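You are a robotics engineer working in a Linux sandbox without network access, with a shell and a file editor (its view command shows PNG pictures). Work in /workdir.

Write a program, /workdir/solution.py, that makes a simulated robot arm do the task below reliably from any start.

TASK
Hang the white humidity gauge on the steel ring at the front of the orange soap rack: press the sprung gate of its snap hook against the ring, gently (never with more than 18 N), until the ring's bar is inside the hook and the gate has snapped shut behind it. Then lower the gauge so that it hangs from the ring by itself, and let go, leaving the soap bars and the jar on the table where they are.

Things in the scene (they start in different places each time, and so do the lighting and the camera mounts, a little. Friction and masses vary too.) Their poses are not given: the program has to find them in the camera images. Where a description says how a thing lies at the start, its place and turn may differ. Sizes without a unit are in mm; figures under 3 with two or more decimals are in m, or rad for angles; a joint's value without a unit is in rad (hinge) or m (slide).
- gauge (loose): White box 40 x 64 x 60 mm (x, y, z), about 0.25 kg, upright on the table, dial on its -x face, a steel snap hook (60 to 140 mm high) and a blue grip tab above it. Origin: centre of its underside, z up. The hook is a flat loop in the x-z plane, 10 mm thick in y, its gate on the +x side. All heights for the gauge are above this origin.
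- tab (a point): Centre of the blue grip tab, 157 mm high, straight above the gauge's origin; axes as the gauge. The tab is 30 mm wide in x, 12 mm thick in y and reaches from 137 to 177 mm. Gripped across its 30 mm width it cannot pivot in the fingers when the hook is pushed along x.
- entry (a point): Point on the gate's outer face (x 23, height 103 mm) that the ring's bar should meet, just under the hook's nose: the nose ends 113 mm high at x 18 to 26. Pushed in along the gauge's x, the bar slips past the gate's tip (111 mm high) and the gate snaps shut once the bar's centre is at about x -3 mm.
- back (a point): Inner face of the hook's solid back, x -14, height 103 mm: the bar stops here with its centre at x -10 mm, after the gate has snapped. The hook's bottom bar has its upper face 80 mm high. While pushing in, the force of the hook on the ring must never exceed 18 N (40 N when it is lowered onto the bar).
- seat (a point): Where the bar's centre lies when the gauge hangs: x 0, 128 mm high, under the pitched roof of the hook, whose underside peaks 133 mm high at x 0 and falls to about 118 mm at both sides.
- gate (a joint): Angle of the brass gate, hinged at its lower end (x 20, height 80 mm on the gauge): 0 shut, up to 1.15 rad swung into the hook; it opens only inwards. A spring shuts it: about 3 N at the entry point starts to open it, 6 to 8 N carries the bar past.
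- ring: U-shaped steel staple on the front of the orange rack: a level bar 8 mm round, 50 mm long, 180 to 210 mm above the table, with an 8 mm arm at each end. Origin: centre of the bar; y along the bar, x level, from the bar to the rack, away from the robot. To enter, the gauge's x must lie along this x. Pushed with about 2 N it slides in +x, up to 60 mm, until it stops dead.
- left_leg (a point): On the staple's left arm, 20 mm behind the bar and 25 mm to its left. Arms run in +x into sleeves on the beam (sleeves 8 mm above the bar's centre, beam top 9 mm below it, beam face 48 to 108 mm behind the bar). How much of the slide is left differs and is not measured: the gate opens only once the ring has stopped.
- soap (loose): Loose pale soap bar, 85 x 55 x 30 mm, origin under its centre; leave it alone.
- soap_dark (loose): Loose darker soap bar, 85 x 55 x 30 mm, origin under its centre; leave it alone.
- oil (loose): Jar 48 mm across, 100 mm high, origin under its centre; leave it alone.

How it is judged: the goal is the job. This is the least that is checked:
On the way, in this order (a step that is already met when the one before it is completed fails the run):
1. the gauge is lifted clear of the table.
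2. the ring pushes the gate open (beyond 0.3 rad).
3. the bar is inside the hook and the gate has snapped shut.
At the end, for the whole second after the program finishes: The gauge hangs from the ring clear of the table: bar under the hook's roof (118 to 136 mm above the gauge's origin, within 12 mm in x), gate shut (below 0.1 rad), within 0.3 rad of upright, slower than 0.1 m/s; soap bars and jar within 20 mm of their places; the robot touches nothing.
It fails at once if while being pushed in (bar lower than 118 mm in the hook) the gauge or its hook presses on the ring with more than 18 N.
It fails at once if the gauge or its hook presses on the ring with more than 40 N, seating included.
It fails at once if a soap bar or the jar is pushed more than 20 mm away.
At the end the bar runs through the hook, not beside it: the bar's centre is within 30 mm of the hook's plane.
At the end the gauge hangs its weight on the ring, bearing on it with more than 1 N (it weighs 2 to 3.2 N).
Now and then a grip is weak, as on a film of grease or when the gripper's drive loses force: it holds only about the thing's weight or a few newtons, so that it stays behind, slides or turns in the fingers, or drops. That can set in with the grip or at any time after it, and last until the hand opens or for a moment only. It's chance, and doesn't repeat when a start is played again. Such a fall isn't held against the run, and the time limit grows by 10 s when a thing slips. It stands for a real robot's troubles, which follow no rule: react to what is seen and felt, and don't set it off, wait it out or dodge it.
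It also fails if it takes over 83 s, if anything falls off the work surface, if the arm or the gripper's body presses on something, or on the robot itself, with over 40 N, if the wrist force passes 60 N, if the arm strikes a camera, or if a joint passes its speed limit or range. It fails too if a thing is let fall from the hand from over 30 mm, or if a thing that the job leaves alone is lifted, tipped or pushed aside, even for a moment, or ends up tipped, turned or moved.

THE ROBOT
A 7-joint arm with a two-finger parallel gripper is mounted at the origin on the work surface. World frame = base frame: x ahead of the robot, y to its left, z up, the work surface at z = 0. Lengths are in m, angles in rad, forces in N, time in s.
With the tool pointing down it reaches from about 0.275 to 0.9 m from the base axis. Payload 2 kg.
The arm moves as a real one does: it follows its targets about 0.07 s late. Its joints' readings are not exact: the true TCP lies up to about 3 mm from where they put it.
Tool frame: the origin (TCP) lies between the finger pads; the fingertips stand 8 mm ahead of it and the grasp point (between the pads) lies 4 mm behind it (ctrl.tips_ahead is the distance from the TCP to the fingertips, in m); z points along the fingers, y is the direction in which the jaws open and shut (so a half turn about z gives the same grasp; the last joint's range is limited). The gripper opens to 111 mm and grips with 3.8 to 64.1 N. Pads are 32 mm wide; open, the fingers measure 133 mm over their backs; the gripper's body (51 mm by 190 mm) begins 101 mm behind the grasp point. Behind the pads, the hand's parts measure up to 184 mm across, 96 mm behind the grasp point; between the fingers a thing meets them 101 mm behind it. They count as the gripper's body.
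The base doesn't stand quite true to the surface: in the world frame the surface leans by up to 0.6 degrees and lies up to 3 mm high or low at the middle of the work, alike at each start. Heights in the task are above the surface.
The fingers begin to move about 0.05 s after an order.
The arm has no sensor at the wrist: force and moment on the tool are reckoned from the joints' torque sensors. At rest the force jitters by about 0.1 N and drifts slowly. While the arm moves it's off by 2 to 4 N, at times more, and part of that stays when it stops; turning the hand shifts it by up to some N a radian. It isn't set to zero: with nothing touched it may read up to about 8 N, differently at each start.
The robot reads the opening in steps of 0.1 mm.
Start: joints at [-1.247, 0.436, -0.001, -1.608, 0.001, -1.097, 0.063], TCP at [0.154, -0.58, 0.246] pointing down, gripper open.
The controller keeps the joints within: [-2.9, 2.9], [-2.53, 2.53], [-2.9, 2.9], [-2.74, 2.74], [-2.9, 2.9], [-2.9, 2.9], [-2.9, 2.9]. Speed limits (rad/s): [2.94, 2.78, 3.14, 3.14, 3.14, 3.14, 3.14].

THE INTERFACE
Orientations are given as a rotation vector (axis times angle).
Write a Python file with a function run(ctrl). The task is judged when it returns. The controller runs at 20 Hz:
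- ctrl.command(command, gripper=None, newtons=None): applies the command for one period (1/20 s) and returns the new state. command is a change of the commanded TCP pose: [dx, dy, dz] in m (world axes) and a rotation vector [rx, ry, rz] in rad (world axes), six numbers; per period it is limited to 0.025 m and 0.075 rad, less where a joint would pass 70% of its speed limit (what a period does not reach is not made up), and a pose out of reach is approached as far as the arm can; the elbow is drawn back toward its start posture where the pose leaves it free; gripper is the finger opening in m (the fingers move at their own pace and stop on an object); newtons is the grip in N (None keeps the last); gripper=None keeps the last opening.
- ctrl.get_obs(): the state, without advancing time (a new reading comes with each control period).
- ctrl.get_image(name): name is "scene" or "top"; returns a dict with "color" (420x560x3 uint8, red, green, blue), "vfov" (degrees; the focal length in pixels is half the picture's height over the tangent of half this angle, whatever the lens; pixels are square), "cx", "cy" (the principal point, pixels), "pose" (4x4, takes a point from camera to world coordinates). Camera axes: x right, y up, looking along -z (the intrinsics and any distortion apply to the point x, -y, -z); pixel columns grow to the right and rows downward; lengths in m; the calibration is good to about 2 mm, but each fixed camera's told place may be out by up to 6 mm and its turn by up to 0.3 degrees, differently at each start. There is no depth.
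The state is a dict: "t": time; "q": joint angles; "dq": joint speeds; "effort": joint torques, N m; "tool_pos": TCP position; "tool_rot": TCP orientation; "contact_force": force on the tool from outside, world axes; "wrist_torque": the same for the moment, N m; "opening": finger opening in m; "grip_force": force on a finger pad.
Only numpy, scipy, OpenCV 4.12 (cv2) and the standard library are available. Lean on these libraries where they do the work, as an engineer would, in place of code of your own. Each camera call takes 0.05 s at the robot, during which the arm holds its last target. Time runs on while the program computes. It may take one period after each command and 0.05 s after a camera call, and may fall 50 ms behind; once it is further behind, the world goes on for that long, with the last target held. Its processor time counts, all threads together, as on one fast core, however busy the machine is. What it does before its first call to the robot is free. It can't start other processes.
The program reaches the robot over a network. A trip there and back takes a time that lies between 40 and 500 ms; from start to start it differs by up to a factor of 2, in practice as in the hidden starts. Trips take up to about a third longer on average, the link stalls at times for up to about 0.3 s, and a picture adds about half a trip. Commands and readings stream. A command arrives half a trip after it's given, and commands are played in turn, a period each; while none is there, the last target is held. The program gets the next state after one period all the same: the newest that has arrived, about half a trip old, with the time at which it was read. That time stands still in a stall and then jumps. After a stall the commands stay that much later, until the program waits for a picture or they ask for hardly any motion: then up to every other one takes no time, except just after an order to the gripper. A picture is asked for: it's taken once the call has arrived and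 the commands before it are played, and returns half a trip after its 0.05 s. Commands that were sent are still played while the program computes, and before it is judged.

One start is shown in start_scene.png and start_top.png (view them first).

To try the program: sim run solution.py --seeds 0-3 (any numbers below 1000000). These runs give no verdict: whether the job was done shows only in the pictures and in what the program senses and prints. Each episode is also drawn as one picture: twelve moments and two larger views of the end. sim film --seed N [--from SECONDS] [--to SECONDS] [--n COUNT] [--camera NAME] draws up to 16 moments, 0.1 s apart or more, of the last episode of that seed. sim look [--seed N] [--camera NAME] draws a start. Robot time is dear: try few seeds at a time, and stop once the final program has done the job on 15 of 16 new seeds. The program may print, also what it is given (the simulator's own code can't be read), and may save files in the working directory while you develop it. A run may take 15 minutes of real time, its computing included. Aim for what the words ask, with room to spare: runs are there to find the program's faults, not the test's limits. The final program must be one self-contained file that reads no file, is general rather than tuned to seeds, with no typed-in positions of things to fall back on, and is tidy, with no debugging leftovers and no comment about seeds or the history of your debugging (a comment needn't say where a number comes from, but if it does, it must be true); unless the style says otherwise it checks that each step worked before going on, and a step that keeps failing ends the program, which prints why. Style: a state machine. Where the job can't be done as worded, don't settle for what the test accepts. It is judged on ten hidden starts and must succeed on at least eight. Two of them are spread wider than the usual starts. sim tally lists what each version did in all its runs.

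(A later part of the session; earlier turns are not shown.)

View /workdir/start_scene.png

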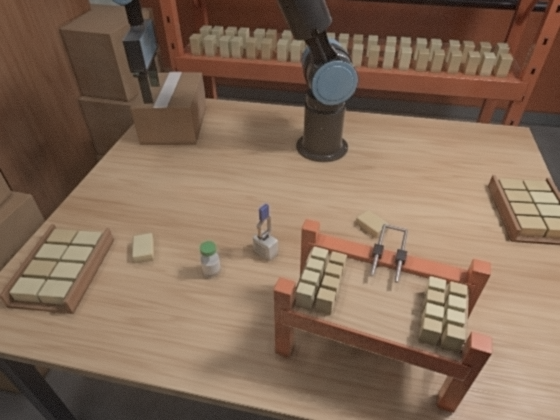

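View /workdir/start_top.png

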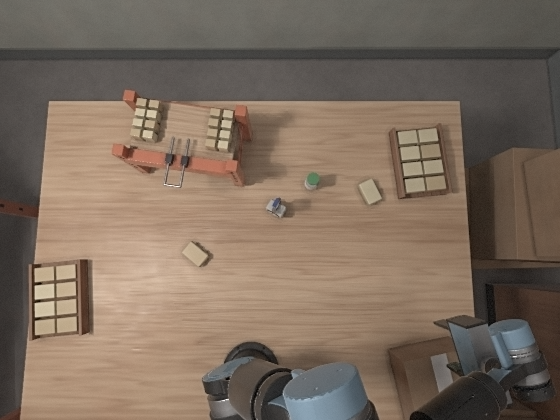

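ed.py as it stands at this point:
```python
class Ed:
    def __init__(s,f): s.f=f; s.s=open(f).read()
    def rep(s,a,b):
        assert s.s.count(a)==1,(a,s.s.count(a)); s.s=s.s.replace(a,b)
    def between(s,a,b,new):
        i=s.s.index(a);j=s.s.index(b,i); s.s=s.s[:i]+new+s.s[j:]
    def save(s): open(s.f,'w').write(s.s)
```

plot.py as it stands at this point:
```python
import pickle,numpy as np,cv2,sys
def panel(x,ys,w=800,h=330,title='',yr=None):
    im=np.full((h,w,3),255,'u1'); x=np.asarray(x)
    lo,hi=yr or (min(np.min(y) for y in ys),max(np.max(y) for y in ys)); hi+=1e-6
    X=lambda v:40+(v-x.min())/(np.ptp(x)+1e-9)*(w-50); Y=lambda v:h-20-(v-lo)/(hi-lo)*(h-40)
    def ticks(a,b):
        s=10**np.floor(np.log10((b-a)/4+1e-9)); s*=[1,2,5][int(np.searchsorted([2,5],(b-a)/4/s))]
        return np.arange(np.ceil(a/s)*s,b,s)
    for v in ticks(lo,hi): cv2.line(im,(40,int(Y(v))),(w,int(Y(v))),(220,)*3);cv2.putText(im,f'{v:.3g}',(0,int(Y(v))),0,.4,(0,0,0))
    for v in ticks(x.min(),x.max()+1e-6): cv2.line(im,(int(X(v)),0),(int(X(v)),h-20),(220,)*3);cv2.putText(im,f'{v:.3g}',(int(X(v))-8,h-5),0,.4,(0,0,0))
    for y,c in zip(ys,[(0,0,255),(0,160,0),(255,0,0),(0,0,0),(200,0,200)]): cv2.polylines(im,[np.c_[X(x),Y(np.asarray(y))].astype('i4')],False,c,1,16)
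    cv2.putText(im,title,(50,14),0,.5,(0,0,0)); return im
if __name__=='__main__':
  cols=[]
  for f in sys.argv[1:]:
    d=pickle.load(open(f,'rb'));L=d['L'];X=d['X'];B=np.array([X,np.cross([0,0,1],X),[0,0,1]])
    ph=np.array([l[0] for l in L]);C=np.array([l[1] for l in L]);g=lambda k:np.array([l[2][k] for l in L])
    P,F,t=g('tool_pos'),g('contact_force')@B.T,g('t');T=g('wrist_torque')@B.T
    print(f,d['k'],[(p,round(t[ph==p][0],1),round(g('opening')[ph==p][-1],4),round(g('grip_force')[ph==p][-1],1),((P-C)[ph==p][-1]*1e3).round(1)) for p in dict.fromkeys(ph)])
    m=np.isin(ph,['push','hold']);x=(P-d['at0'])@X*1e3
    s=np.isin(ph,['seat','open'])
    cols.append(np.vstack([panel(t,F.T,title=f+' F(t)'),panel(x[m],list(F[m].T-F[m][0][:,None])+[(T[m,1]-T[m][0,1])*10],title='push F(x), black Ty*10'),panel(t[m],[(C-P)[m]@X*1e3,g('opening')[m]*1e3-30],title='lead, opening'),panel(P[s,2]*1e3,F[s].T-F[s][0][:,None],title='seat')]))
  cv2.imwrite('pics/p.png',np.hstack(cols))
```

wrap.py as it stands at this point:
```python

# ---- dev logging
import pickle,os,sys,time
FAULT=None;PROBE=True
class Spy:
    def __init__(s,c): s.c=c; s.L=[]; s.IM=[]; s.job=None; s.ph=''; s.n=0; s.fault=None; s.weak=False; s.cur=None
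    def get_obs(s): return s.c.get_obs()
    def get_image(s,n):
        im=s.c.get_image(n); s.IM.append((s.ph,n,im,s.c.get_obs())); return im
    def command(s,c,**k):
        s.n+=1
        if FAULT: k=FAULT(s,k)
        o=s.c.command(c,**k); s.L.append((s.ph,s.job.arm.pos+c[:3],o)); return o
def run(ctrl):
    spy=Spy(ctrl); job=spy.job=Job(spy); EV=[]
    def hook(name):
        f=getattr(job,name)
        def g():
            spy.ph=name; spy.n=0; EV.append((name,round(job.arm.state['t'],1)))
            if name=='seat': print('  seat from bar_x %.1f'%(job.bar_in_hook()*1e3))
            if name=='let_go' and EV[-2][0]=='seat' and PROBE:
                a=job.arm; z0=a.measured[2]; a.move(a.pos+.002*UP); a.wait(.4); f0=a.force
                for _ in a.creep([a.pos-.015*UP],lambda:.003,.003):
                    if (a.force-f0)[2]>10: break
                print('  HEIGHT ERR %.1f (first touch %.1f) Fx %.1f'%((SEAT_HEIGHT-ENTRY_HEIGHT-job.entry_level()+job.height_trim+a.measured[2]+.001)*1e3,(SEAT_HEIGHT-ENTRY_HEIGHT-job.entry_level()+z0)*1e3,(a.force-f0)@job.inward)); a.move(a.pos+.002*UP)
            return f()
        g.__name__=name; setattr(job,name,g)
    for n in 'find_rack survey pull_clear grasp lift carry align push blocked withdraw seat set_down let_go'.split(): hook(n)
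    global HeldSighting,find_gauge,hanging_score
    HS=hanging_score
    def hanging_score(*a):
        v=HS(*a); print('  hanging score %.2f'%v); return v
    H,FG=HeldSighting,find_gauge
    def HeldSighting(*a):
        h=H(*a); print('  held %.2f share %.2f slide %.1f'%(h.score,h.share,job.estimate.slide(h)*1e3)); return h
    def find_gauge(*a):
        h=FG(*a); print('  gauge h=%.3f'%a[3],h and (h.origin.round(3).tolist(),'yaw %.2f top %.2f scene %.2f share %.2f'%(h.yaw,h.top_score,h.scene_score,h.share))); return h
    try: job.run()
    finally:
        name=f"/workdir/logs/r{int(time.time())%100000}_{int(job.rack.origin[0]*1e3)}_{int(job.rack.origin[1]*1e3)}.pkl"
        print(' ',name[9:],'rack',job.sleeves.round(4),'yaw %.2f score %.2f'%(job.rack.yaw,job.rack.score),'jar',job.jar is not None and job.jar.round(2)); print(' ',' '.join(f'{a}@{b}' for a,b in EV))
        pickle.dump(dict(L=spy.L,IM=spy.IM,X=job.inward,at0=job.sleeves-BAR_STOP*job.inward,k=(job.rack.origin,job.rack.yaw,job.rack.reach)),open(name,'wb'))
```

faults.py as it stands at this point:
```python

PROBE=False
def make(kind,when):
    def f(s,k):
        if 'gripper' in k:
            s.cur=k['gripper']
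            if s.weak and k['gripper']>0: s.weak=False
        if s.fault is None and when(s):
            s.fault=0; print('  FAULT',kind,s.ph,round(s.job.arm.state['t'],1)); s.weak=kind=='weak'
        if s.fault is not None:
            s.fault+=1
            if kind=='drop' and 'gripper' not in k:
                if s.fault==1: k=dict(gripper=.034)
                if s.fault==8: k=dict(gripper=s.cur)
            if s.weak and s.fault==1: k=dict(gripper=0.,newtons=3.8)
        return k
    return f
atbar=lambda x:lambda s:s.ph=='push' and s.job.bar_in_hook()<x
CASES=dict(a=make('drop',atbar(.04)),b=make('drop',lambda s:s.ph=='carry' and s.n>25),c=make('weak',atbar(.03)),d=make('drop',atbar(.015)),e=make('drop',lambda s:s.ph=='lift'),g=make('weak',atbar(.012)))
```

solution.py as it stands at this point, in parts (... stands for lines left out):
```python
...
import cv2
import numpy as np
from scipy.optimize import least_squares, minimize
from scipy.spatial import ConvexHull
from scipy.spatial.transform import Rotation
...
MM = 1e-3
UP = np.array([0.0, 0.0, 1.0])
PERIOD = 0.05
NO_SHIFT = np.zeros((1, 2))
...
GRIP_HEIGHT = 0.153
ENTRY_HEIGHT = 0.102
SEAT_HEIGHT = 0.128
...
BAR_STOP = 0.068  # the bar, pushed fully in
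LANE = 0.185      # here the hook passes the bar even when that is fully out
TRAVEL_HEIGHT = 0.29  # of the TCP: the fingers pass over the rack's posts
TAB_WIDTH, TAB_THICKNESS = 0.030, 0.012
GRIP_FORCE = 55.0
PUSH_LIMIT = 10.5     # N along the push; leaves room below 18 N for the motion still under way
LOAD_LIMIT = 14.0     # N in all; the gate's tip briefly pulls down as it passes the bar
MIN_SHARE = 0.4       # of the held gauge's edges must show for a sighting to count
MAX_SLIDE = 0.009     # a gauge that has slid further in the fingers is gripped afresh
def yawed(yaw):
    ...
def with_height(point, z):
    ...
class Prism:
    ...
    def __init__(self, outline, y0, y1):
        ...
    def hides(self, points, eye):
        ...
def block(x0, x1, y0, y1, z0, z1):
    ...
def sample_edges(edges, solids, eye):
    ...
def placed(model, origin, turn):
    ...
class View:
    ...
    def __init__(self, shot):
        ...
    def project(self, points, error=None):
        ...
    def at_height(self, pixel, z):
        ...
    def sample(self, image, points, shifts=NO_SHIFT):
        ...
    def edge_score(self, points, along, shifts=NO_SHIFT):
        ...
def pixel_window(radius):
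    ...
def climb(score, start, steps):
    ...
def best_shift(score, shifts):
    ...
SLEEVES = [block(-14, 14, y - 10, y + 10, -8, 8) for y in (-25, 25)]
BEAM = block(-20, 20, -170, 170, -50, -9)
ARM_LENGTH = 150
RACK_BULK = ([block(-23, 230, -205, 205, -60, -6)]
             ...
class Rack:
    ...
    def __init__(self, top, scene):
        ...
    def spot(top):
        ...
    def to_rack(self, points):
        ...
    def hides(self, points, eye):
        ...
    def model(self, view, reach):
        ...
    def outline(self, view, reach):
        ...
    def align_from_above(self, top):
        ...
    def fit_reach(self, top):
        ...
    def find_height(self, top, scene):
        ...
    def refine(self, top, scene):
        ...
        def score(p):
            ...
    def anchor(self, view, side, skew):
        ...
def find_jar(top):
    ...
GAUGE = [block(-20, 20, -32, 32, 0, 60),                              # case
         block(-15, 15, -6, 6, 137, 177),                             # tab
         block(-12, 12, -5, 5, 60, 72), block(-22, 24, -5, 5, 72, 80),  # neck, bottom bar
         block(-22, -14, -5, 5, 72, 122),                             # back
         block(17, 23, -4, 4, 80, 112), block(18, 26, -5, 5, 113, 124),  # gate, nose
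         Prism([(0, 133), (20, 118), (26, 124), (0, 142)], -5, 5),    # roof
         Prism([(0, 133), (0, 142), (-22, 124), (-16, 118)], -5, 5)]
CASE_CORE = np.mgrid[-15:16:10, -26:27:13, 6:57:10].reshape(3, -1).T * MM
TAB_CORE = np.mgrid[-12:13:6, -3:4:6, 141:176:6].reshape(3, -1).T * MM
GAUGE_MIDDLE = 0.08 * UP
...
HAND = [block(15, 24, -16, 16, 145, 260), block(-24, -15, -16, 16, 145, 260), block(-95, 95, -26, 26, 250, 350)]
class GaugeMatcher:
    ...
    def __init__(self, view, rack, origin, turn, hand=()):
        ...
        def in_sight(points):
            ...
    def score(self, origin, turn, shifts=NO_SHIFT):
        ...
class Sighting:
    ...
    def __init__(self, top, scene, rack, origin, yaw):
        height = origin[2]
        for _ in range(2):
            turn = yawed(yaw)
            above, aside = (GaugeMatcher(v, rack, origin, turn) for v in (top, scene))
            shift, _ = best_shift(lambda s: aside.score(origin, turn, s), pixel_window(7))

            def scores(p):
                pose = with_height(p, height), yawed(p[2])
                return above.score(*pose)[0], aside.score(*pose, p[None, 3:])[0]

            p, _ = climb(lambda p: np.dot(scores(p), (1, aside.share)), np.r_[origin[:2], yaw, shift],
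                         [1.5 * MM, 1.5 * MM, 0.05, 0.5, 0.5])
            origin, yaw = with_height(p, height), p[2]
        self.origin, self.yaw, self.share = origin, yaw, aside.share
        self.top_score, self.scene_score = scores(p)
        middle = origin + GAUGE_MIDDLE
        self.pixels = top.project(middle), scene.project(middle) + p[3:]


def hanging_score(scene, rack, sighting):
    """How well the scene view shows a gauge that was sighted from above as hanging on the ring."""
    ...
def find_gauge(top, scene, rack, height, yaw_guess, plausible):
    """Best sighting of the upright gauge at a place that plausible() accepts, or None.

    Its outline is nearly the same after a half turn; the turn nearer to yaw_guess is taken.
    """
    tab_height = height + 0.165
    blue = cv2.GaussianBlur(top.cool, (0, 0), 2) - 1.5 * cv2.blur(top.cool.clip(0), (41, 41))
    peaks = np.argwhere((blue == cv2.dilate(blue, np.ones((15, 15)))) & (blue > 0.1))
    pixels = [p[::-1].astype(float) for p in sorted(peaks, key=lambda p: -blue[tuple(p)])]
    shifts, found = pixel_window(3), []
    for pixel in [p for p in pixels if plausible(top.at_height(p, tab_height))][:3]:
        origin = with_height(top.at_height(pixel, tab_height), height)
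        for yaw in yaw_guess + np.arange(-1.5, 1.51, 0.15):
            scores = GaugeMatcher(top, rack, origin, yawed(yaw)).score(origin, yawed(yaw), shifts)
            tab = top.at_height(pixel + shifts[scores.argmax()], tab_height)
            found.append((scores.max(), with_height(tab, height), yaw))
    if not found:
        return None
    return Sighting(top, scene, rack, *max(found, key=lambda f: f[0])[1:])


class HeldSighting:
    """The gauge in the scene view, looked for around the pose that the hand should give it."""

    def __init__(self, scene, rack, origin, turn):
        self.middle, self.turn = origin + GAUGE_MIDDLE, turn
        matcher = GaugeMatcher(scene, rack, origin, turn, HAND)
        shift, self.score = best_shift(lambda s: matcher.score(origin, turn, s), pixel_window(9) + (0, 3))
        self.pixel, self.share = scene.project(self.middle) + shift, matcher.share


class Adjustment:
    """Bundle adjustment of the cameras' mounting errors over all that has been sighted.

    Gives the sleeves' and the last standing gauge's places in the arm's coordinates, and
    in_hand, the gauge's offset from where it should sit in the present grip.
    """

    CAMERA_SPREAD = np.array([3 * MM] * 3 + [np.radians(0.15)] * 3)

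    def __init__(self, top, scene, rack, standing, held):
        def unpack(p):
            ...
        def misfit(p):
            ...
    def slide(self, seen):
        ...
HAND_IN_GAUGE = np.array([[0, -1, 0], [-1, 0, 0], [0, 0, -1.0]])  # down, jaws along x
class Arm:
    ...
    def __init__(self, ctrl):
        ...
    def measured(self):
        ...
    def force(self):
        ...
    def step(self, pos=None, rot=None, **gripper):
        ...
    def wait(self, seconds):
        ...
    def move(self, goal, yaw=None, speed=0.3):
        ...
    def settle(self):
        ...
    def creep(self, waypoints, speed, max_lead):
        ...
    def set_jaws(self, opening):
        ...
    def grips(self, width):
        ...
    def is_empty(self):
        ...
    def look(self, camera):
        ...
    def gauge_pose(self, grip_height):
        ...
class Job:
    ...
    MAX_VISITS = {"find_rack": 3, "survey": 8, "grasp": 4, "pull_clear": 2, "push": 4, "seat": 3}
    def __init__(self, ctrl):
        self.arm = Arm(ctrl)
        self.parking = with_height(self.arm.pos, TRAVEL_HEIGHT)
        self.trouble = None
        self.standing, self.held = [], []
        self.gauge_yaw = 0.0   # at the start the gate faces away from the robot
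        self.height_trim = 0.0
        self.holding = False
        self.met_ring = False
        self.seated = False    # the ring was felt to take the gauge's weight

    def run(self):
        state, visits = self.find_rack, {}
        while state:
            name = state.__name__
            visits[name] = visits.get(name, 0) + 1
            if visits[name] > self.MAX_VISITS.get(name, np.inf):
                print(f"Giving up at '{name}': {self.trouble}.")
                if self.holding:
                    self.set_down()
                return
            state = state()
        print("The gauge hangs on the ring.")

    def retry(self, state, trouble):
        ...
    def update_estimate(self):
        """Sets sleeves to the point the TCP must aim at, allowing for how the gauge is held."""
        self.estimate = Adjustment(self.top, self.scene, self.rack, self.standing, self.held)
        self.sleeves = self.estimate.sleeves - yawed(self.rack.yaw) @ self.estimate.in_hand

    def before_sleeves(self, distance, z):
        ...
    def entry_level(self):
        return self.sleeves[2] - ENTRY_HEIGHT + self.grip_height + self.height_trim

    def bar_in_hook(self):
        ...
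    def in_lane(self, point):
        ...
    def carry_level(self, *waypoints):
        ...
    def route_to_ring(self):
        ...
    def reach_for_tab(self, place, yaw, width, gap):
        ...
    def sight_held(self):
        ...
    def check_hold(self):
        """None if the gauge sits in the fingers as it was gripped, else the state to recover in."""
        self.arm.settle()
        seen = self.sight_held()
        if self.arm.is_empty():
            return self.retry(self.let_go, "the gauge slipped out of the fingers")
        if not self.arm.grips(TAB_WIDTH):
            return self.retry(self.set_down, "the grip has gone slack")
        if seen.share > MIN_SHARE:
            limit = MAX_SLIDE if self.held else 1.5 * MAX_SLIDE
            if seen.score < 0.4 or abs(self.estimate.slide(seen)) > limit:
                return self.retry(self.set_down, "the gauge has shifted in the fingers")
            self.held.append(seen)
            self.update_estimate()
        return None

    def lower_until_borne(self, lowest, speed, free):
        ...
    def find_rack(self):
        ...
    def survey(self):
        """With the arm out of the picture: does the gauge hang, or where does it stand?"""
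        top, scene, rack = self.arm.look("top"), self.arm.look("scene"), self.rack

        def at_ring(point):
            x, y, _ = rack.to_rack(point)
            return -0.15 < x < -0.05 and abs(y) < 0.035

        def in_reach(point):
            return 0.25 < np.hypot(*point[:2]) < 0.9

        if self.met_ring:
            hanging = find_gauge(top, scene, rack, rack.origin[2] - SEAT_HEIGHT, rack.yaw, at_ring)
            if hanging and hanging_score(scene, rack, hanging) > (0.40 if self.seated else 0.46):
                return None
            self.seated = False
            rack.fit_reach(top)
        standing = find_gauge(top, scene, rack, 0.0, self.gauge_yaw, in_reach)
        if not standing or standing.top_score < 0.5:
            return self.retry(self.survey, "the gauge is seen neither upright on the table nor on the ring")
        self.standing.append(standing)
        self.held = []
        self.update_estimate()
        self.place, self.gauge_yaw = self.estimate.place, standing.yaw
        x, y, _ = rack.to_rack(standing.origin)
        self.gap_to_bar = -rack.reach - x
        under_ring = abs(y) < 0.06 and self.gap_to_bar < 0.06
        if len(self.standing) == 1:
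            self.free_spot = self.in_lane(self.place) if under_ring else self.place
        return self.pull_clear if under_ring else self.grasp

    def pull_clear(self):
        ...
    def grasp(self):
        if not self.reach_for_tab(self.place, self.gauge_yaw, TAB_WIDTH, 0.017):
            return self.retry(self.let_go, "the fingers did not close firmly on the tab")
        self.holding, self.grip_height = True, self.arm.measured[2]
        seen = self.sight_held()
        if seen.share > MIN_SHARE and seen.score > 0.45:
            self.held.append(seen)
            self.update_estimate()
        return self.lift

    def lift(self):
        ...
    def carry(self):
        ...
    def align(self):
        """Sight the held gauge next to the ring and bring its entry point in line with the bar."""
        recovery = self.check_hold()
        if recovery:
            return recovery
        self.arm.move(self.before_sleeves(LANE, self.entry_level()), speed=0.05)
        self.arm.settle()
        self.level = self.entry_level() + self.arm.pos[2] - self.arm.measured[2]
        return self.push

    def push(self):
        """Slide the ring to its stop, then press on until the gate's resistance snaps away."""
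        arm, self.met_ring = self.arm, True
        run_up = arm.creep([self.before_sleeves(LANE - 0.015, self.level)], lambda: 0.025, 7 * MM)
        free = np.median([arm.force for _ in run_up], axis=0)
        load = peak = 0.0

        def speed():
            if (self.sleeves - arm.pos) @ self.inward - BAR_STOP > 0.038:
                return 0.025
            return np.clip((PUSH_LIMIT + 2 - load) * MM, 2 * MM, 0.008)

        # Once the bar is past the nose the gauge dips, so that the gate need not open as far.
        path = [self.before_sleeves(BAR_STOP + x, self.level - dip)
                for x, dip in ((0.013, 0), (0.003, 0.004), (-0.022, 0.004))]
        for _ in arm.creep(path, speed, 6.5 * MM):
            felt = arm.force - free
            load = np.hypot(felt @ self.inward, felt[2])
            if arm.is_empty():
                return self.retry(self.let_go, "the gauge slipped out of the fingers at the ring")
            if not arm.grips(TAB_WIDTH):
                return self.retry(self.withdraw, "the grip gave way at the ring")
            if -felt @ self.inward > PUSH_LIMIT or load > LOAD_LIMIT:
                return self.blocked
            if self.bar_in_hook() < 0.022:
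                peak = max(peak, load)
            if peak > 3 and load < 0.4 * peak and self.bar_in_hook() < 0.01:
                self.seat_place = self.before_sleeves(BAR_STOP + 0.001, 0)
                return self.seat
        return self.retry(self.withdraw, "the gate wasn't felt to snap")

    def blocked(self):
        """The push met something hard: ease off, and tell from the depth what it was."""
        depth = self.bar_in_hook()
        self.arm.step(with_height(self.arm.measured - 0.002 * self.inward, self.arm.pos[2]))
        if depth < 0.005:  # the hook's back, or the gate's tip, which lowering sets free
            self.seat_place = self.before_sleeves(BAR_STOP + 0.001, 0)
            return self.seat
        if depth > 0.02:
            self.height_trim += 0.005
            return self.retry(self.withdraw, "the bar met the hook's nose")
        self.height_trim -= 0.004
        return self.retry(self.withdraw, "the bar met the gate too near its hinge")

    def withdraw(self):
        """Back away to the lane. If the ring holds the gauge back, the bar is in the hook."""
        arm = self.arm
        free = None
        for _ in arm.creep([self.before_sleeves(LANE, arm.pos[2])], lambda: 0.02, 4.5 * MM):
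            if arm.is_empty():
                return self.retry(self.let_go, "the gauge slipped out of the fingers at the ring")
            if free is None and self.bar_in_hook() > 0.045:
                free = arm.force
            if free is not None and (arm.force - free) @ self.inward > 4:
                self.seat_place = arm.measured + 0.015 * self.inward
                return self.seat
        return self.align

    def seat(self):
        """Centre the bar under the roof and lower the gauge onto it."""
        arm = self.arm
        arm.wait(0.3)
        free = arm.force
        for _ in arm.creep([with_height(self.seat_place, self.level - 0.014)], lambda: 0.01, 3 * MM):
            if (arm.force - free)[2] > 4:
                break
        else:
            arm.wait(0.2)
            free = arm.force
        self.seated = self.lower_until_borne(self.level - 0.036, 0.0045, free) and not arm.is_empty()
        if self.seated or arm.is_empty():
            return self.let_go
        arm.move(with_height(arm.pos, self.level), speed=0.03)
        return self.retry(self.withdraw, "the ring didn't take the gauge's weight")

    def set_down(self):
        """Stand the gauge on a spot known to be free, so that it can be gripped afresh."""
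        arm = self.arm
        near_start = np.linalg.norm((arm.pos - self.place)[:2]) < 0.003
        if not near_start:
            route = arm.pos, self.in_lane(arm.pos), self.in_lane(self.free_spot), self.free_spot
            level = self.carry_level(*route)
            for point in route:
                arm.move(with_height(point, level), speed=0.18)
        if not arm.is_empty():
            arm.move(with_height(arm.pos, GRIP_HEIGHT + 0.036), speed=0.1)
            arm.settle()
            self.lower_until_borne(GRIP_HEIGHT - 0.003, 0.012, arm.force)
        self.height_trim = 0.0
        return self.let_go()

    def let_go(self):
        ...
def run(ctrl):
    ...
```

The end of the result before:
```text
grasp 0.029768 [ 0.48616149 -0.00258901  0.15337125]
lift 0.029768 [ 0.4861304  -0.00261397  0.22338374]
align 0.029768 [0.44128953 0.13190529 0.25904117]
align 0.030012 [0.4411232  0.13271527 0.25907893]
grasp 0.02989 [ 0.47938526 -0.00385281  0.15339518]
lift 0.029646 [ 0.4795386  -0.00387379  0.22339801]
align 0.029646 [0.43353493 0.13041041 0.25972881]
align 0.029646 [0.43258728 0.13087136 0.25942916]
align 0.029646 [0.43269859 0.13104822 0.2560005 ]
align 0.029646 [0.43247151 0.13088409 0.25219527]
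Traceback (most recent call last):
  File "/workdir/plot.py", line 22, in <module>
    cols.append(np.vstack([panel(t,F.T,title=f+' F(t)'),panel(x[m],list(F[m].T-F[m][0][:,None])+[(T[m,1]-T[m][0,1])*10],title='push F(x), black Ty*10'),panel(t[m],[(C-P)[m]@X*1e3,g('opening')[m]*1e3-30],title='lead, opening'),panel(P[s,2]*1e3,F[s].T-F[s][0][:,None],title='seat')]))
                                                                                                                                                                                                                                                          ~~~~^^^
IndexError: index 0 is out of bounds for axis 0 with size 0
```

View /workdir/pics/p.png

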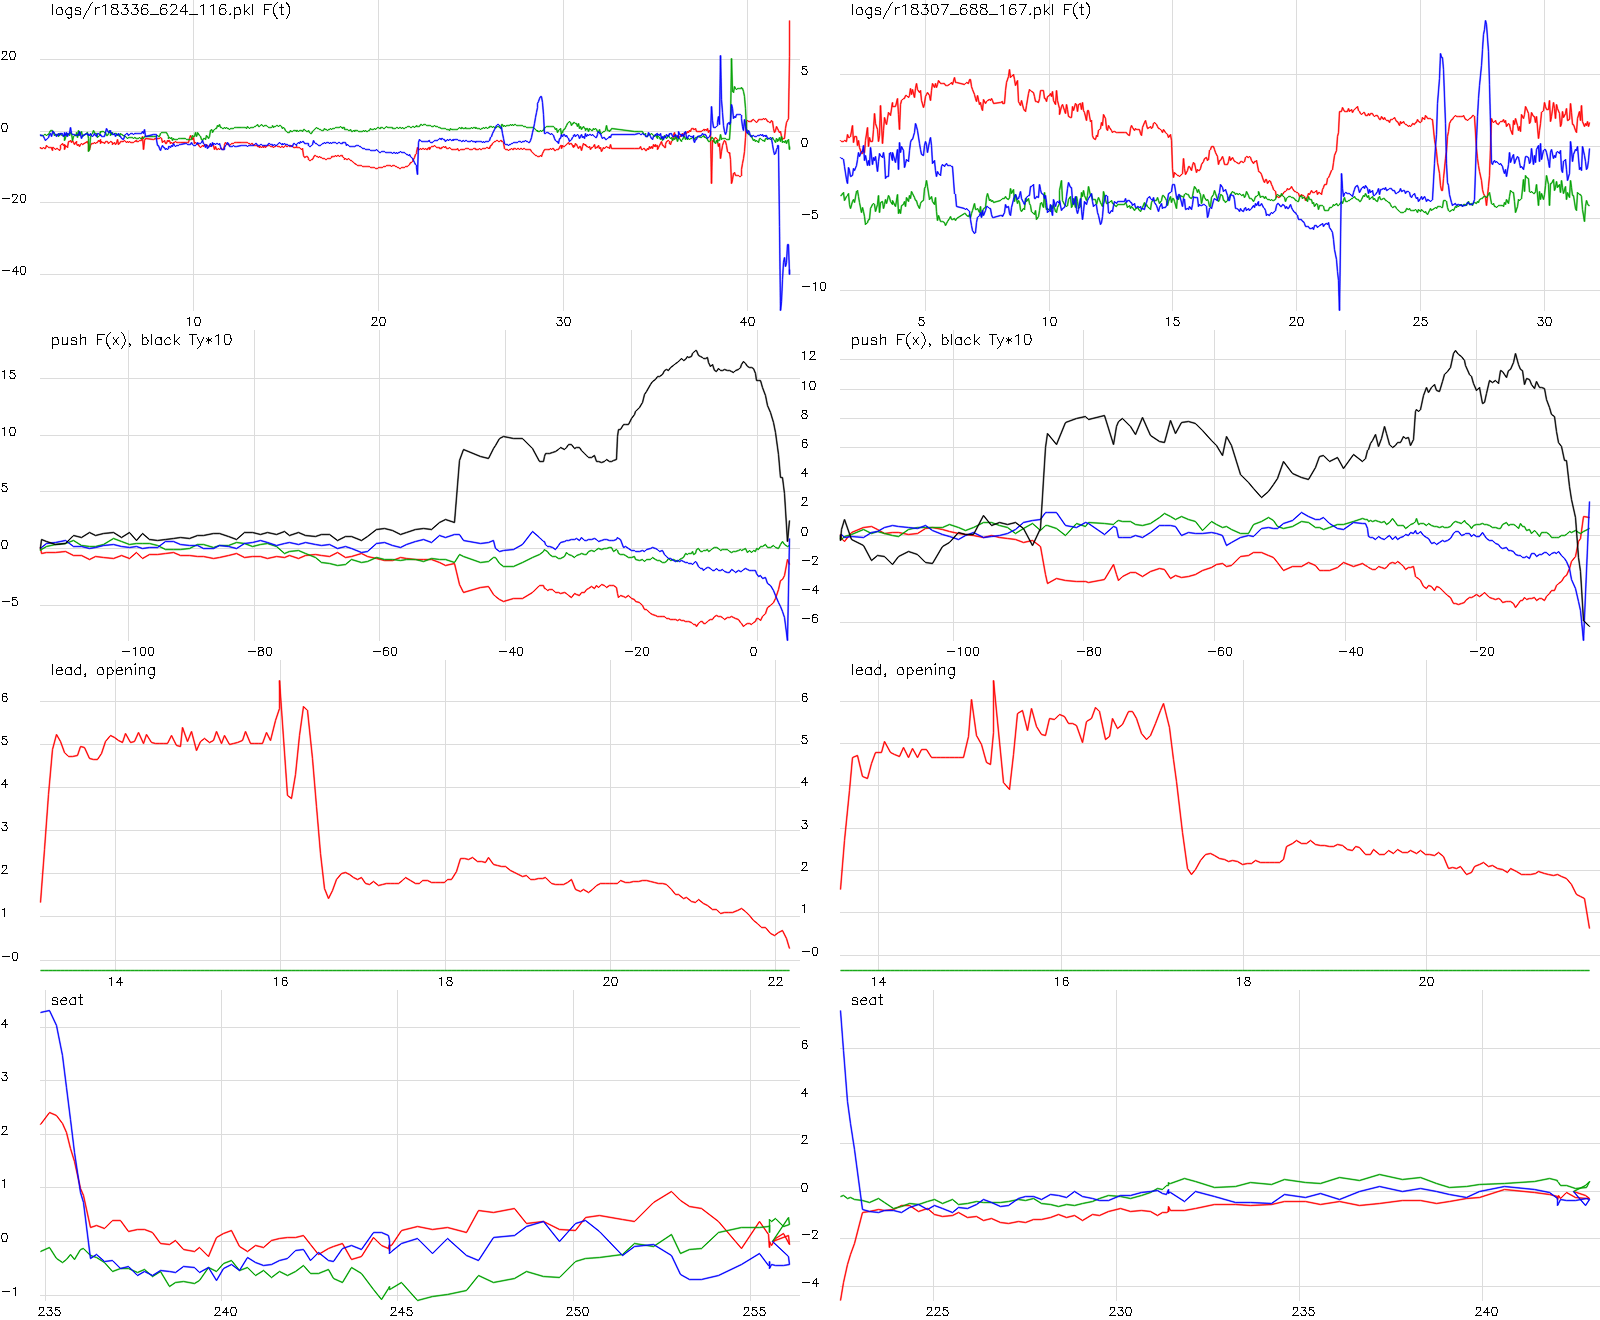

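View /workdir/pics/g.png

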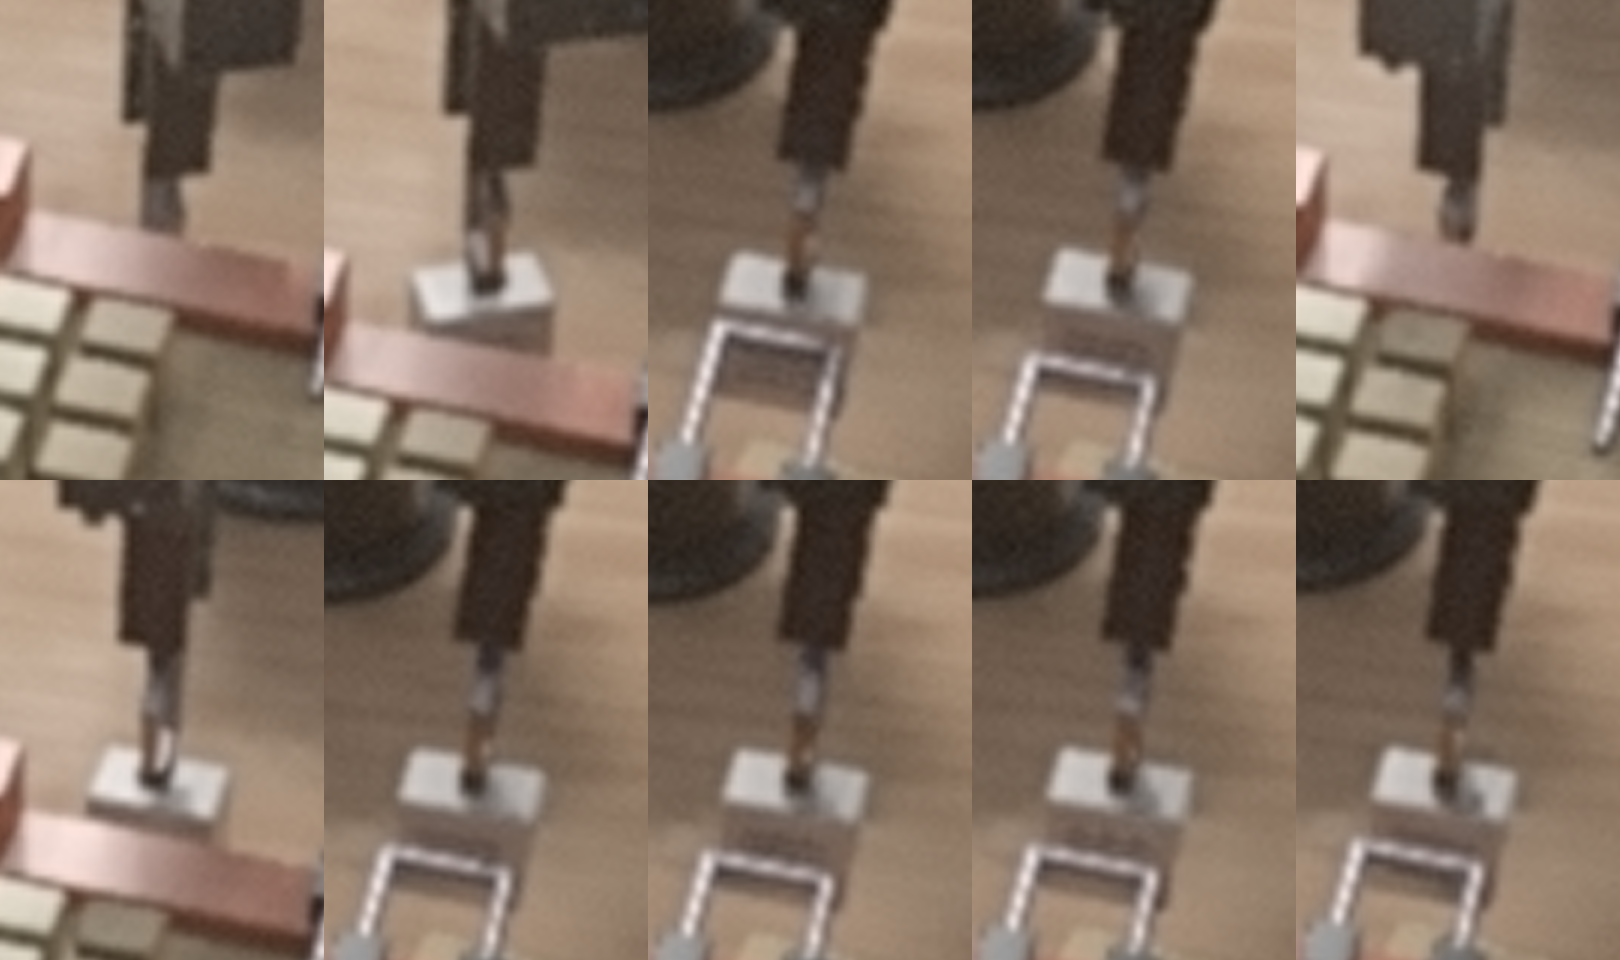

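```bash
cd /workdir; sed -i "s/s=np.isin(ph,\['seat','open'\])/s=np.isin(ph,['seat','open']) if 'seat' in ph else m/" plot.py; python3 plot.py logs/r18898* logs/r18989* >/dev/null
```

View /workdir/pics/p.png

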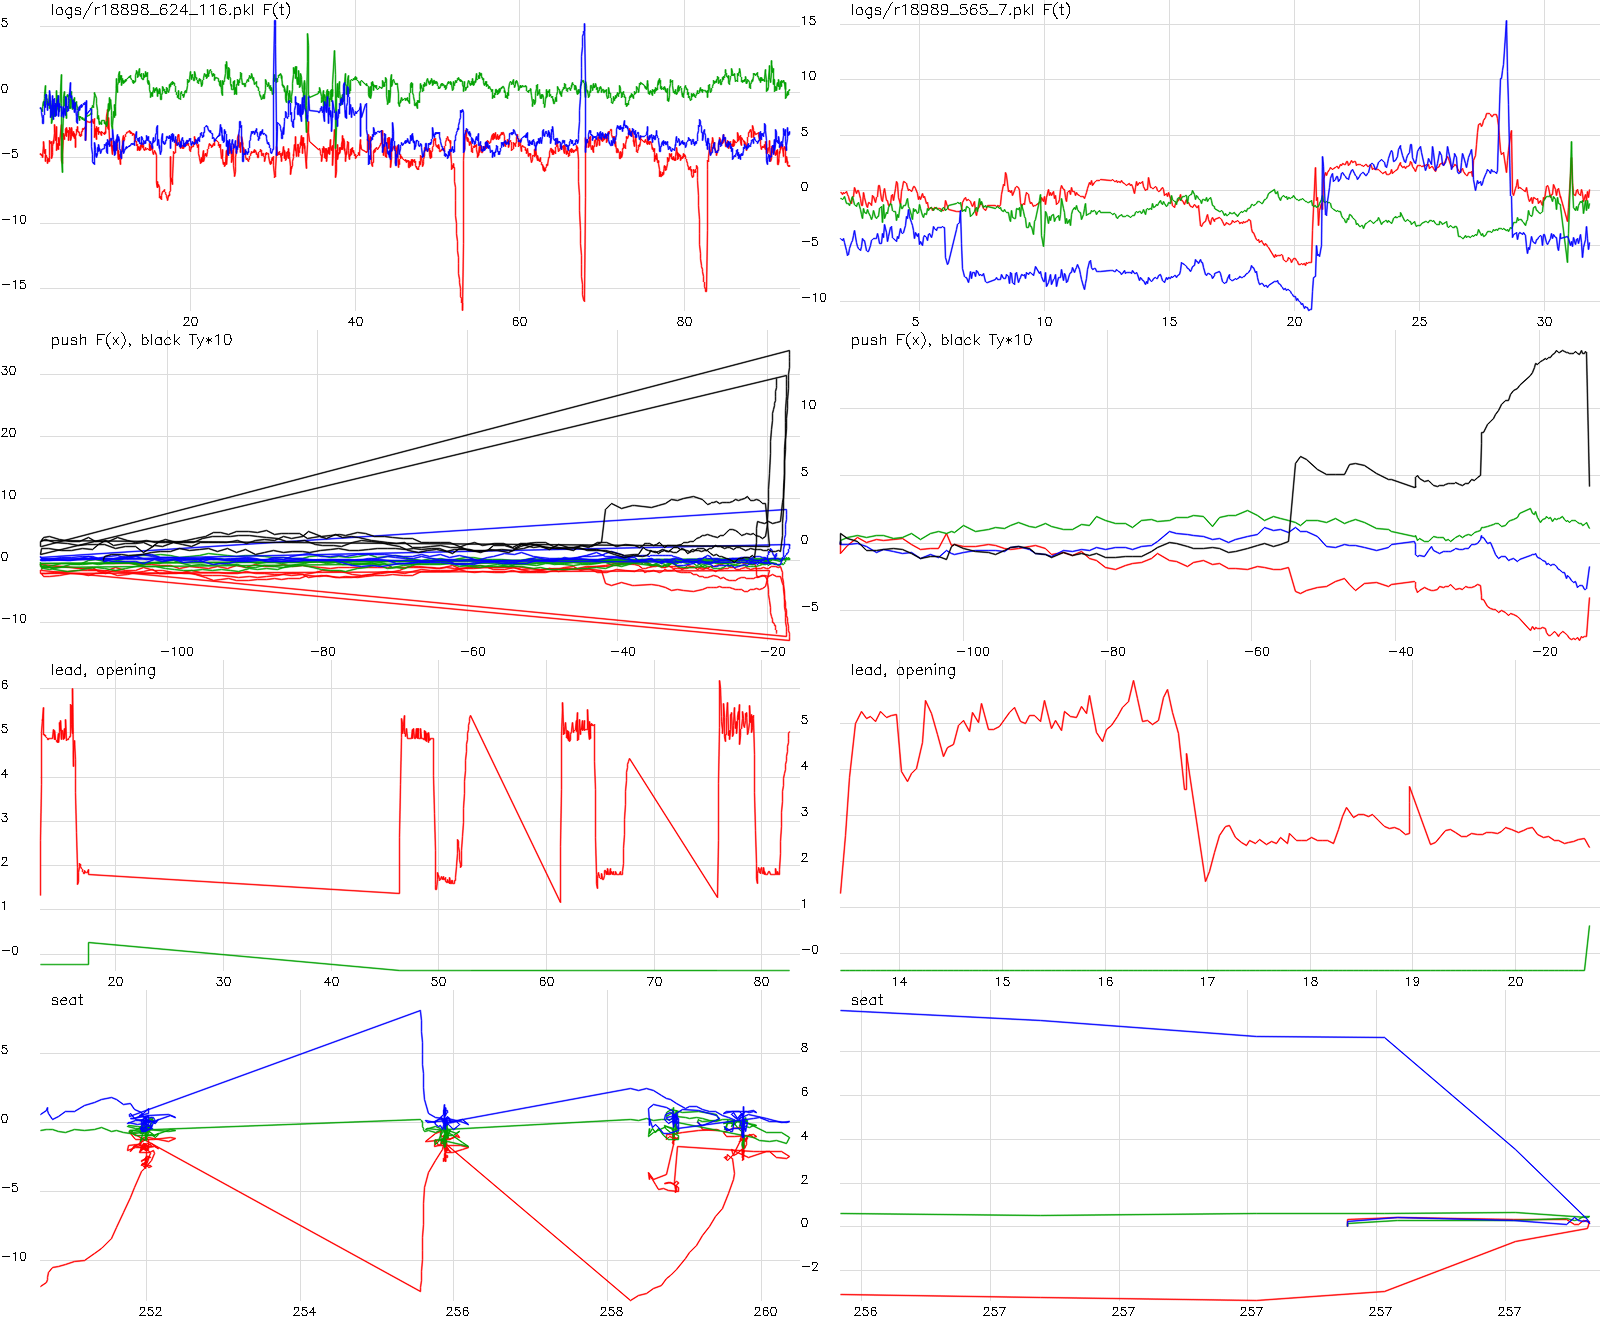

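```bash
cd /workdir; python3 - <<'E'
from ed import Ed
e=Ed('solution.py')
e.between("    Gives the sleeves' and the last","    def slide",'''    rounds lists each sighting of the standing gauge with the held sightings that followed it.
    Gives, in the arm's coordinates, the sleeves' place and, for the last round, the gauge's
    place and in_hand, its offset from where it should sit in the fingers.
    """

    CAMERA_SPREAD = np.array([3 * MM] * 3 + [np.radians(0.15)] * 3)

    def __init__(self, top, scene, rack, rounds):
        def unpack(p):
            return p[:12].reshape(2, 6), p[12:15], p[15:].reshape(-1, 2, 3)

        def misfit(p):
            errors, sleeves, gauges = unpack(p)
            terms = [(errors / self.CAMERA_SPREAD).ravel()]
            for view, error, pixel in zip((top, scene), errors, rack.pixels):
                terms.append((view.project(sleeves, error) - pixel) / 0.25)
            for (place, in_hand), (standing, held) in zip(gauges, rounds):
                terms += [place[2:] / (2 * MM), (in_hand - place[2] * UP) / (1.5 * MM, 4 * MM, MM)]
                noise = 0.25, 0.25 / np.clip(2 * standing.share, 0.01, 1)
                for view, error, pixel, spread in zip((top, scene), errors, standing.pixels, noise):
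                    terms.append((view.project(place + GAUGE_MIDDLE, error) - pixel) / spread)
                for seen in held:
                    middle = seen.middle + seen.turn @ in_hand
                    terms.append((scene.project(middle, errors[1]) - seen.pixel) / 0.4)
            return np.concatenate(terms)

        start = np.concatenate([np.zeros(12), rack.origin] + [np.r_[s.origin, 0, 0, 0] for s, _ in rounds])
        errors, self.sleeves, gauges = unpack(least_squares(misfit, start, x_scale=MM).x)
        (self.place, self.in_hand), self.scene, self.scene_error = gauges[-1], scene, errors[1]

''')
e.rep("self.standing, self.held = [], []","self.rounds = []")
e.rep("self.rack, self.standing, self.held)","self.rack, self.rounds)")
e.rep("""            limit = MAX_SLIDE if self.held else""","""            calibrated = any(held for _, held in self.rounds)
            limit = MAX_SLIDE if calibrated else""")
e.s=e.s.replace("self.held.append(seen)","self.rounds[-1][1].append(seen)")
e.rep("""        self.standing.append(standing)
        self.held = []
""","""        self.rounds.append((standing, []))
""")
e.rep("len(self.standing)","len(self.rounds)")
e.rep("if not standing or standing.top_score < 0.5:","if not standing or not standing.is_credible():")
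e.rep("""        self.pixels = top.project(middle), scene.project(middle) + p[3:]
""","""        self.pixels = top.project(middle), scene.project(middle) + p[3:]

    def is_credible(self):
        return self.top_score > 0.48 and (self.share < 0.2 or self.top_score + self.scene_score > 0.95)
""")
e.rep("        self.height_trim = 0.0\n        self.holding","        self.holding")
e.rep("        self.height_trim = 0.0\n","")
e.rep(" + self.height_trim\n","\n")
e.between("        self.level = self.entry_level() + self.arm","    def withdraw",'''        self.level = self.entry_level() + self.arm.pos[2] - self.arm.measured[2]
        return self.run_up

    def run_up(self):
        """Start towards the ring, noting what force the moving arm reads with nothing touched."""
        path = self.arm.creep([self.before_sleeves(LANE - 0.015, self.level)], lambda: 0.025, 7 * MM)
        self.free = np.median([self.arm.force for _ in path], axis=0)
        self.met_ring, self.corrections = True, 0
        return self.push

    def push(self):
        """Slide the ring to its stop, then press on until the gate's resistance snaps away."""
        arm = self.arm
        load = peak = 0.0
        self.last_easy_depth = self.bar_in_hook()
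        self.seat_place = self.before_sleeves(BAR_STOP + 0.001, 0)

        def speed():
            if (self.sleeves - arm.pos) @ self.inward - BAR_STOP > 0.038:
                return 0.025
            return np.clip((PUSH_LIMIT + 2 - load) * MM, 2 * MM, 0.008)

        # Once the bar is past the nose the gauge dips, so that the gate need not open as far.
        path = [self.before_sleeves(BAR_STOP + x, self.level - dip)
                for x, dip in ((0.013, 0), (0.003, 0.004), (-0.022, 0.004)) if x < self.bar_in_hook()]
        for _ in arm.creep(path, speed, 6.5 * MM):
            felt, depth = arm.force - self.free, self.bar_in_hook()
            load = np.hypot(felt @ self.inward, felt[2])
            if arm.is_empty():
                return self.retry(self.let_go, "the gauge slipped out of the fingers at the ring")
            if not arm.grips(TAB_WIDTH):
                return self.retry(self.withdraw, "the grip gave way at the ring")
            if -felt @ self.inward > PUSH_LIMIT or load > LOAD_LIMIT:
                return self.blocked
            if load < 6:
                self.last_easy_depth = depth
            if depth < 0.022:
                peak = max(peak, load)
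            if peak > 3 and load < 0.4 * peak and depth < 0.01:
                return self.seat
        return self.retry(self.withdraw, "the gate wasn't felt to snap")

    def blocked(self):
        """The push took too much force: ease off, tell what was met and correct the height."""
        arm, depth = self.arm, self.bar_in_hook()
        arm.step(with_height(arm.measured - 0.002 * self.inward, arm.pos[2]))
        if depth < 0.005:  # the hook's back, or the gate's tip, which lowering sets free
            return self.seat
        if self.corrections == 2:
            return self.retry(self.withdraw, "the gate doesn't open")
        self.corrections += 1
        stiff = self.last_easy_depth - depth < 0.003
        self.level += 0.005 if stiff else -0.004
        arm.move(arm.pos - 0.004 * self.inward, speed=0.03)
        arm.move(with_height(arm.pos, self.level), speed=0.03)
        arm.wait(0.4)
        return self.retry(self.push, "the bar met the hook's nose" if stiff else "the bar is too low on the gate")

''')
e.rep("""                self.seat_place = arm.measured + 0.015 * self.inward
                return self.seat
        return self.align
""","""                self.seat_place = arm.measured + 0.015 * self.inward
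                return self.seat
        return self.set_down
""")
e.rep("""        arm.wait(0.3)
        free = arm.force
""","""        arm.wait(0.3)
        free = np.minimum(arm.force, self.free + 2)
""")
e.rep('"push": 4','"run_up": 3')
e.save()
e=Ed('wrap.py')
e.rep("+job.height_trim","");e.rep("align push","align run_up push");e.rep("PROBE=True","PROBE=False")
e.rep("if name=='let_go' and EV[-2][0]=='seat' and PROBE:","if name=='let_go' and EV[-2][0]=='seat': print('  first touch err %.1f'%((SEAT_HEIGHT-ENTRY_HEIGHT-job.entry_level()+job.arm.measured[2])*1e3))\n            if name=='let_go' and EV[-2][0]=='seat' and PROBE:")
e.save()
E
cat solution.py wrap.py > dev.py; sim run dev.py --seeds 12-19 | grep -v drawn
```

```text
seed 12: ran (34.5 s, 1.05 s of it while the program computed)
  peaks (forces smoothed over 0.04 s; joint_speed as a share of its limit): {'wrist_N': 12.36, 'joint_speed': 0.39}
  printed:
      gauge h=0.000 ([0.563, -0.268, 0.0], 'yaw 0.49 top 0.71 scene 0.54 share 1.00')
      held 0.55 share 0.81 slide 0.9
      held 0.52 share 0.82 slide -0.0
      held 0.60 share 0.81 slide 5.0
      seat from bar_x -0.8
      first touch err 1.5
      gauge h=0.052 ([0.591, 0.201, 0.052], 'yaw -0.15 top 0.67 scene 0.71 share 0.53')
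      hanging score 0.69
    The gauge hangs on the ring.
      logs/r19247_658_191.pkl rack [0.6556 0.1899 0.1857] yaw -0.15 score 0.51 jar [ 0.7 -0.3  0.1]
      find_rack@0.0 survey@0.0 grasp@0.0 lift@6.9 carry@8.4 align@13.5 run_up@15.1 push@15.7 seat@23.6 let_go@27.9 survey@32.3
seed 13: ran (69.68 s, 1.86 s of it while the program computed)
  peaks (forces smoothed over 0.04 s; joint_speed as a share of its limit): {'wrist_N': 23.29, 'joint_speed': 0.35}
  printed:
      gauge h=0.000 ([0.565, -0.008, 0.0], 'yaw 0.53 top 0.65 scene 0.50 share 0.07')
      held 0.64 share 0.06 slide -9.3
      held 0.41 share 0.17 slide 14.4
    9.1 s: the gauge slipped out of the fingers; next: let_go.
      gauge h=0.000 ([0.571, -0.005, 0.0], 'yaw 0.53 top 0.67 scene 0.00 share 0.01')
      held 0.00 share 0.04 slide -41.7
      held 0.46 share 0.14 slide -9.1
      held 0.57 share 0.78 slide -13.8
    24.7 s: the gauge has shifted in the fingers; next: set_down.
      gauge h=0.000 ([0.568, -0.005, 0.0], 'yaw 0.12 top 0.62 scene 0.00 share 0.02')
      held 0.00 share 0.00 slide -28.4
      held 0.00 share 0.05 slide -26.5
      held 0.57 share 0.78 slide -13.4
      seat from bar_x 0.4
      first touch err 1.6
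      gauge h=0.080 ([0.563, 0.173, 0.08], 'yaw 0.08 top 0.64 scene 0.67 share 0.49')
      hanging score 0.67
    The gauge hangs on the ring.
      logs/r19348_629_182.pkl rack [0.634  0.1803 0.2062] yaw 0.12 score 0.52 jar [ 0.73 -0.25  0.1 ]
      find_rack@0.0 survey@0.0 grasp@0.0 lift@7.4 let_go@9.1 survey@12.8 grasp@12.8 lift@18.9 carry@20.6 align@23.4 set_down@24.7 let_go@33.6 survey@38.0 grasp@38.0 lift@44.5 carry@46.0 align@48.7 run_up@50.3 push@50.9 seat@58.9 let_go@63.3 survey@67.4
seed 14: ran (30.06 s, 0.96 s of it while the program computed)
  peaks (forces smoothed over 0.04 s; joint_speed as a share of its limit): {'wrist_N': 11.57, 'joint_speed': 0.33}
  printed:
      gauge h=0.000 ([0.412, -0.215, 0.0], 'yaw 0.00 top 0.70 scene 0.58 share 1.00')
      held 0.59 share 0.79 slide -2.8
      held 0.59 share 0.80 slide 0.8
      held 0.54 share 0.88 slide 2.4
      seat from bar_x 0.4
      first touch err 2.1
      gauge h=0.071 ([0.533, 0.149, 0.071], 'yaw 0.66 top 0.66 scene 0.60 share 0.62')
      hanging score 0.59
    The gauge hangs on the ring.
      logs/r19248_588_191.pkl rack [0.5885 0.1905 0.1999] yaw 0.64 score 0.50 jar [ 0.7  -0.26  0.1 ]
      find_rack@0.0 survey@0.0 grasp@0.0 lift@6.0 carry@7.6 align@10.4 run_up@12.0 push@12.6 seat@20.2 let_go@24.2 survey@28.1
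seed 15: ran (31.85 s, 1.07 s of it while the program computed)
  peaks (forces smoothed over 0.04 s; joint_speed as a share of its limit): {'wrist_N': 11.01, 'joint_speed': 0.39}
  printed:
      gauge h=0.000 ([0.542, -0.147, 0.0], 'yaw -0.02 top 0.63 scene 0.62 share 1.00')
      held 0.58 share 0.75 slide 2.3
      held 0.58 share 0.77 slide -0.7
      held 0.60 share 0.79 slide 4.5
      seat from bar_x -1.1
      first touch err 6.8
      gauge h=0.062 ([0.614, 0.184, 0.062], 'yaw -0.21 top 0.65 scene 0.73 share 0.54')
      hanging score 0.73
    The gauge hangs on the ring.
      logs/r19250_682_169.pkl rack [0.6775 0.1693 0.1868] yaw -0.22 score 0.51 jar [ 0.7  -0.24  0.1 ]
      find_rack@0.0 survey@0.0 grasp@0.0 lift@6.9 carry@8.5 align@12.3 run_up@13.9 push@14.5 seat@22.2 let_go@25.4 survey@29.7
seed 16: ran (33.12 s, 1.08 s of it while the program computed)
  peaks (forces smoothed over 0.04 s; joint_speed as a share of its limit): {'wrist_N': 11.84, 'joint_speed': 0.45}
  printed:
      gauge h=0.000 ([0.489, -0.289, 0.0], 'yaw -0.53 top 0.65 scene 0.58 share 1.00')
      held 0.56 share 0.91 slide -3.1
      held 0.57 share 0.91 slide 1.1
      held 0.64 share 0.82 slide 1.2
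      seat from bar_x -1.8
      first touch err -0.4
      gauge h=0.045 ([0.606, 0.112, 0.045], 'yaw -0.05 top 0.65 scene 0.68 share 0.54')
      hanging score 0.66
    The gauge hangs on the ring.
      logs/r19328_674_110.pkl rack [0.6756 0.1125 0.1841] yaw -0.03 score 0.47 jar [ 0.69 -0.26  0.1 ]
      find_rack@0.0 survey@0.0 grasp@0.0 lift@6.5 carry@7.9 align@11.6 run_up@13.2 push@13.8 seat@22.3 let_go@26.9 survey@31.1
seed 17: ran (32.34 s, 1.0 s of it while the program computed)
  peaks (forces smoothed over 0.04 s; joint_speed as a share of its limit): {'wrist_N': 11.92, 'joint_speed': 0.34}
  printed:
      gauge h=0.000 ([0.511, -0.36, 0.0], 'yaw 0.31 top 0.58 scene 0.58 share 1.00')
      held 0.54 share 0.77 slide -2.1
      held 0.56 share 0.78 slide -0.4
      held 0.65 share 0.81 slide -1.9
      seat from bar_x 0.5
      first touch err 2.2
      gauge h=0.060 ([0.618, 0.08, 0.06], 'yaw -0.02 top 0.57 scene 0.68 share 0.55')
      hanging score 0.67
    The gauge hangs on the ring.
      logs/r19333_687_79.pkl rack [0.6916 0.077  0.1955] yaw -0.01 score 0.46 jar [ 0.64 -0.23  0.1 ]
      find_rack@0.0 survey@0.0 grasp@0.0 lift@5.9 carry@7.6 align@11.8 run_up@13.2 push@13.8 seat@22.2 let_go@26.3 survey@30.2
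seed 18: ran (34.55 s, 1.0 s of it while the program computed)
  peaks (forces smoothed over 0.04 s; joint_speed as a share of its limit): {'wrist_N': 12.13, 'joint_speed': 0.39}
  printed:
      gauge h=0.000 ([0.366, -0.364, 0.0], 'yaw 0.00 top 0.66 scene 0.56 share 1.00')
      held 0.53 share 0.86 slide -1.2
      held 0.54 share 0.87 slide 1.0
      held 0.48 share 0.79 slide 6.8
      seat from bar_x -2.3
      first touch err 1.3
      gauge h=0.056 ([0.597, 0.165, 0.056], 'yaw -0.18 top 0.64 scene 0.63 share 0.52')
      hanging score 0.62
    The gauge hangs on the ring.
      logs/r19344_665_157.pkl rack [0.6636 0.1567 0.1889] yaw -0.20 score 0.46 jar [ 0.73 -0.24  0.1 ]
      find_rack@0.0 survey@0.0 grasp@0.0 lift@6.8 carry@8.4 align@13.0 run_up@14.7 push@15.4 seat@23.4 let_go@28.0 survey@32.3
seed 19: ran (33.56 s, 1.0 s of it while the program computed)
  peaks (forces smoothed over 0.04 s; joint_speed as a share of its limit): {'wrist_N': 11.72, 'joint_speed': 0.4}
  printed:
      gauge h=0.000 ([0.529, -0.181, 0.0], 'yaw -0.19 top 0.65 scene 0.56 share 1.00')
      held 0.52 share 0.86 slide -0.2
      held 0.52 share 0.86 slide 0.3
      held 0.62 share 0.80 slide 1.2
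      seat from bar_x 2.0
      first touch err 5.3
      gauge h=0.066 ([0.599, 0.201, 0.066], 'yaw -0.21 top 0.60 scene 0.67 share 0.51')
      hanging score 0.67
    The gauge hangs on the ring.
      logs/r19412_666_186.pkl rack [0.6643 0.1883 0.1852] yaw -0.21 score 0.50 jar [ 0.72 -0.21  0.1 ]
      find_rack@0.0 survey@0.0 grasp@0.0 lift@7.1 carry@8.6 align@12.9 run_up@14.6 push@15.3 seat@23.6 let_go@27.1 survey@31.4
8 run
```

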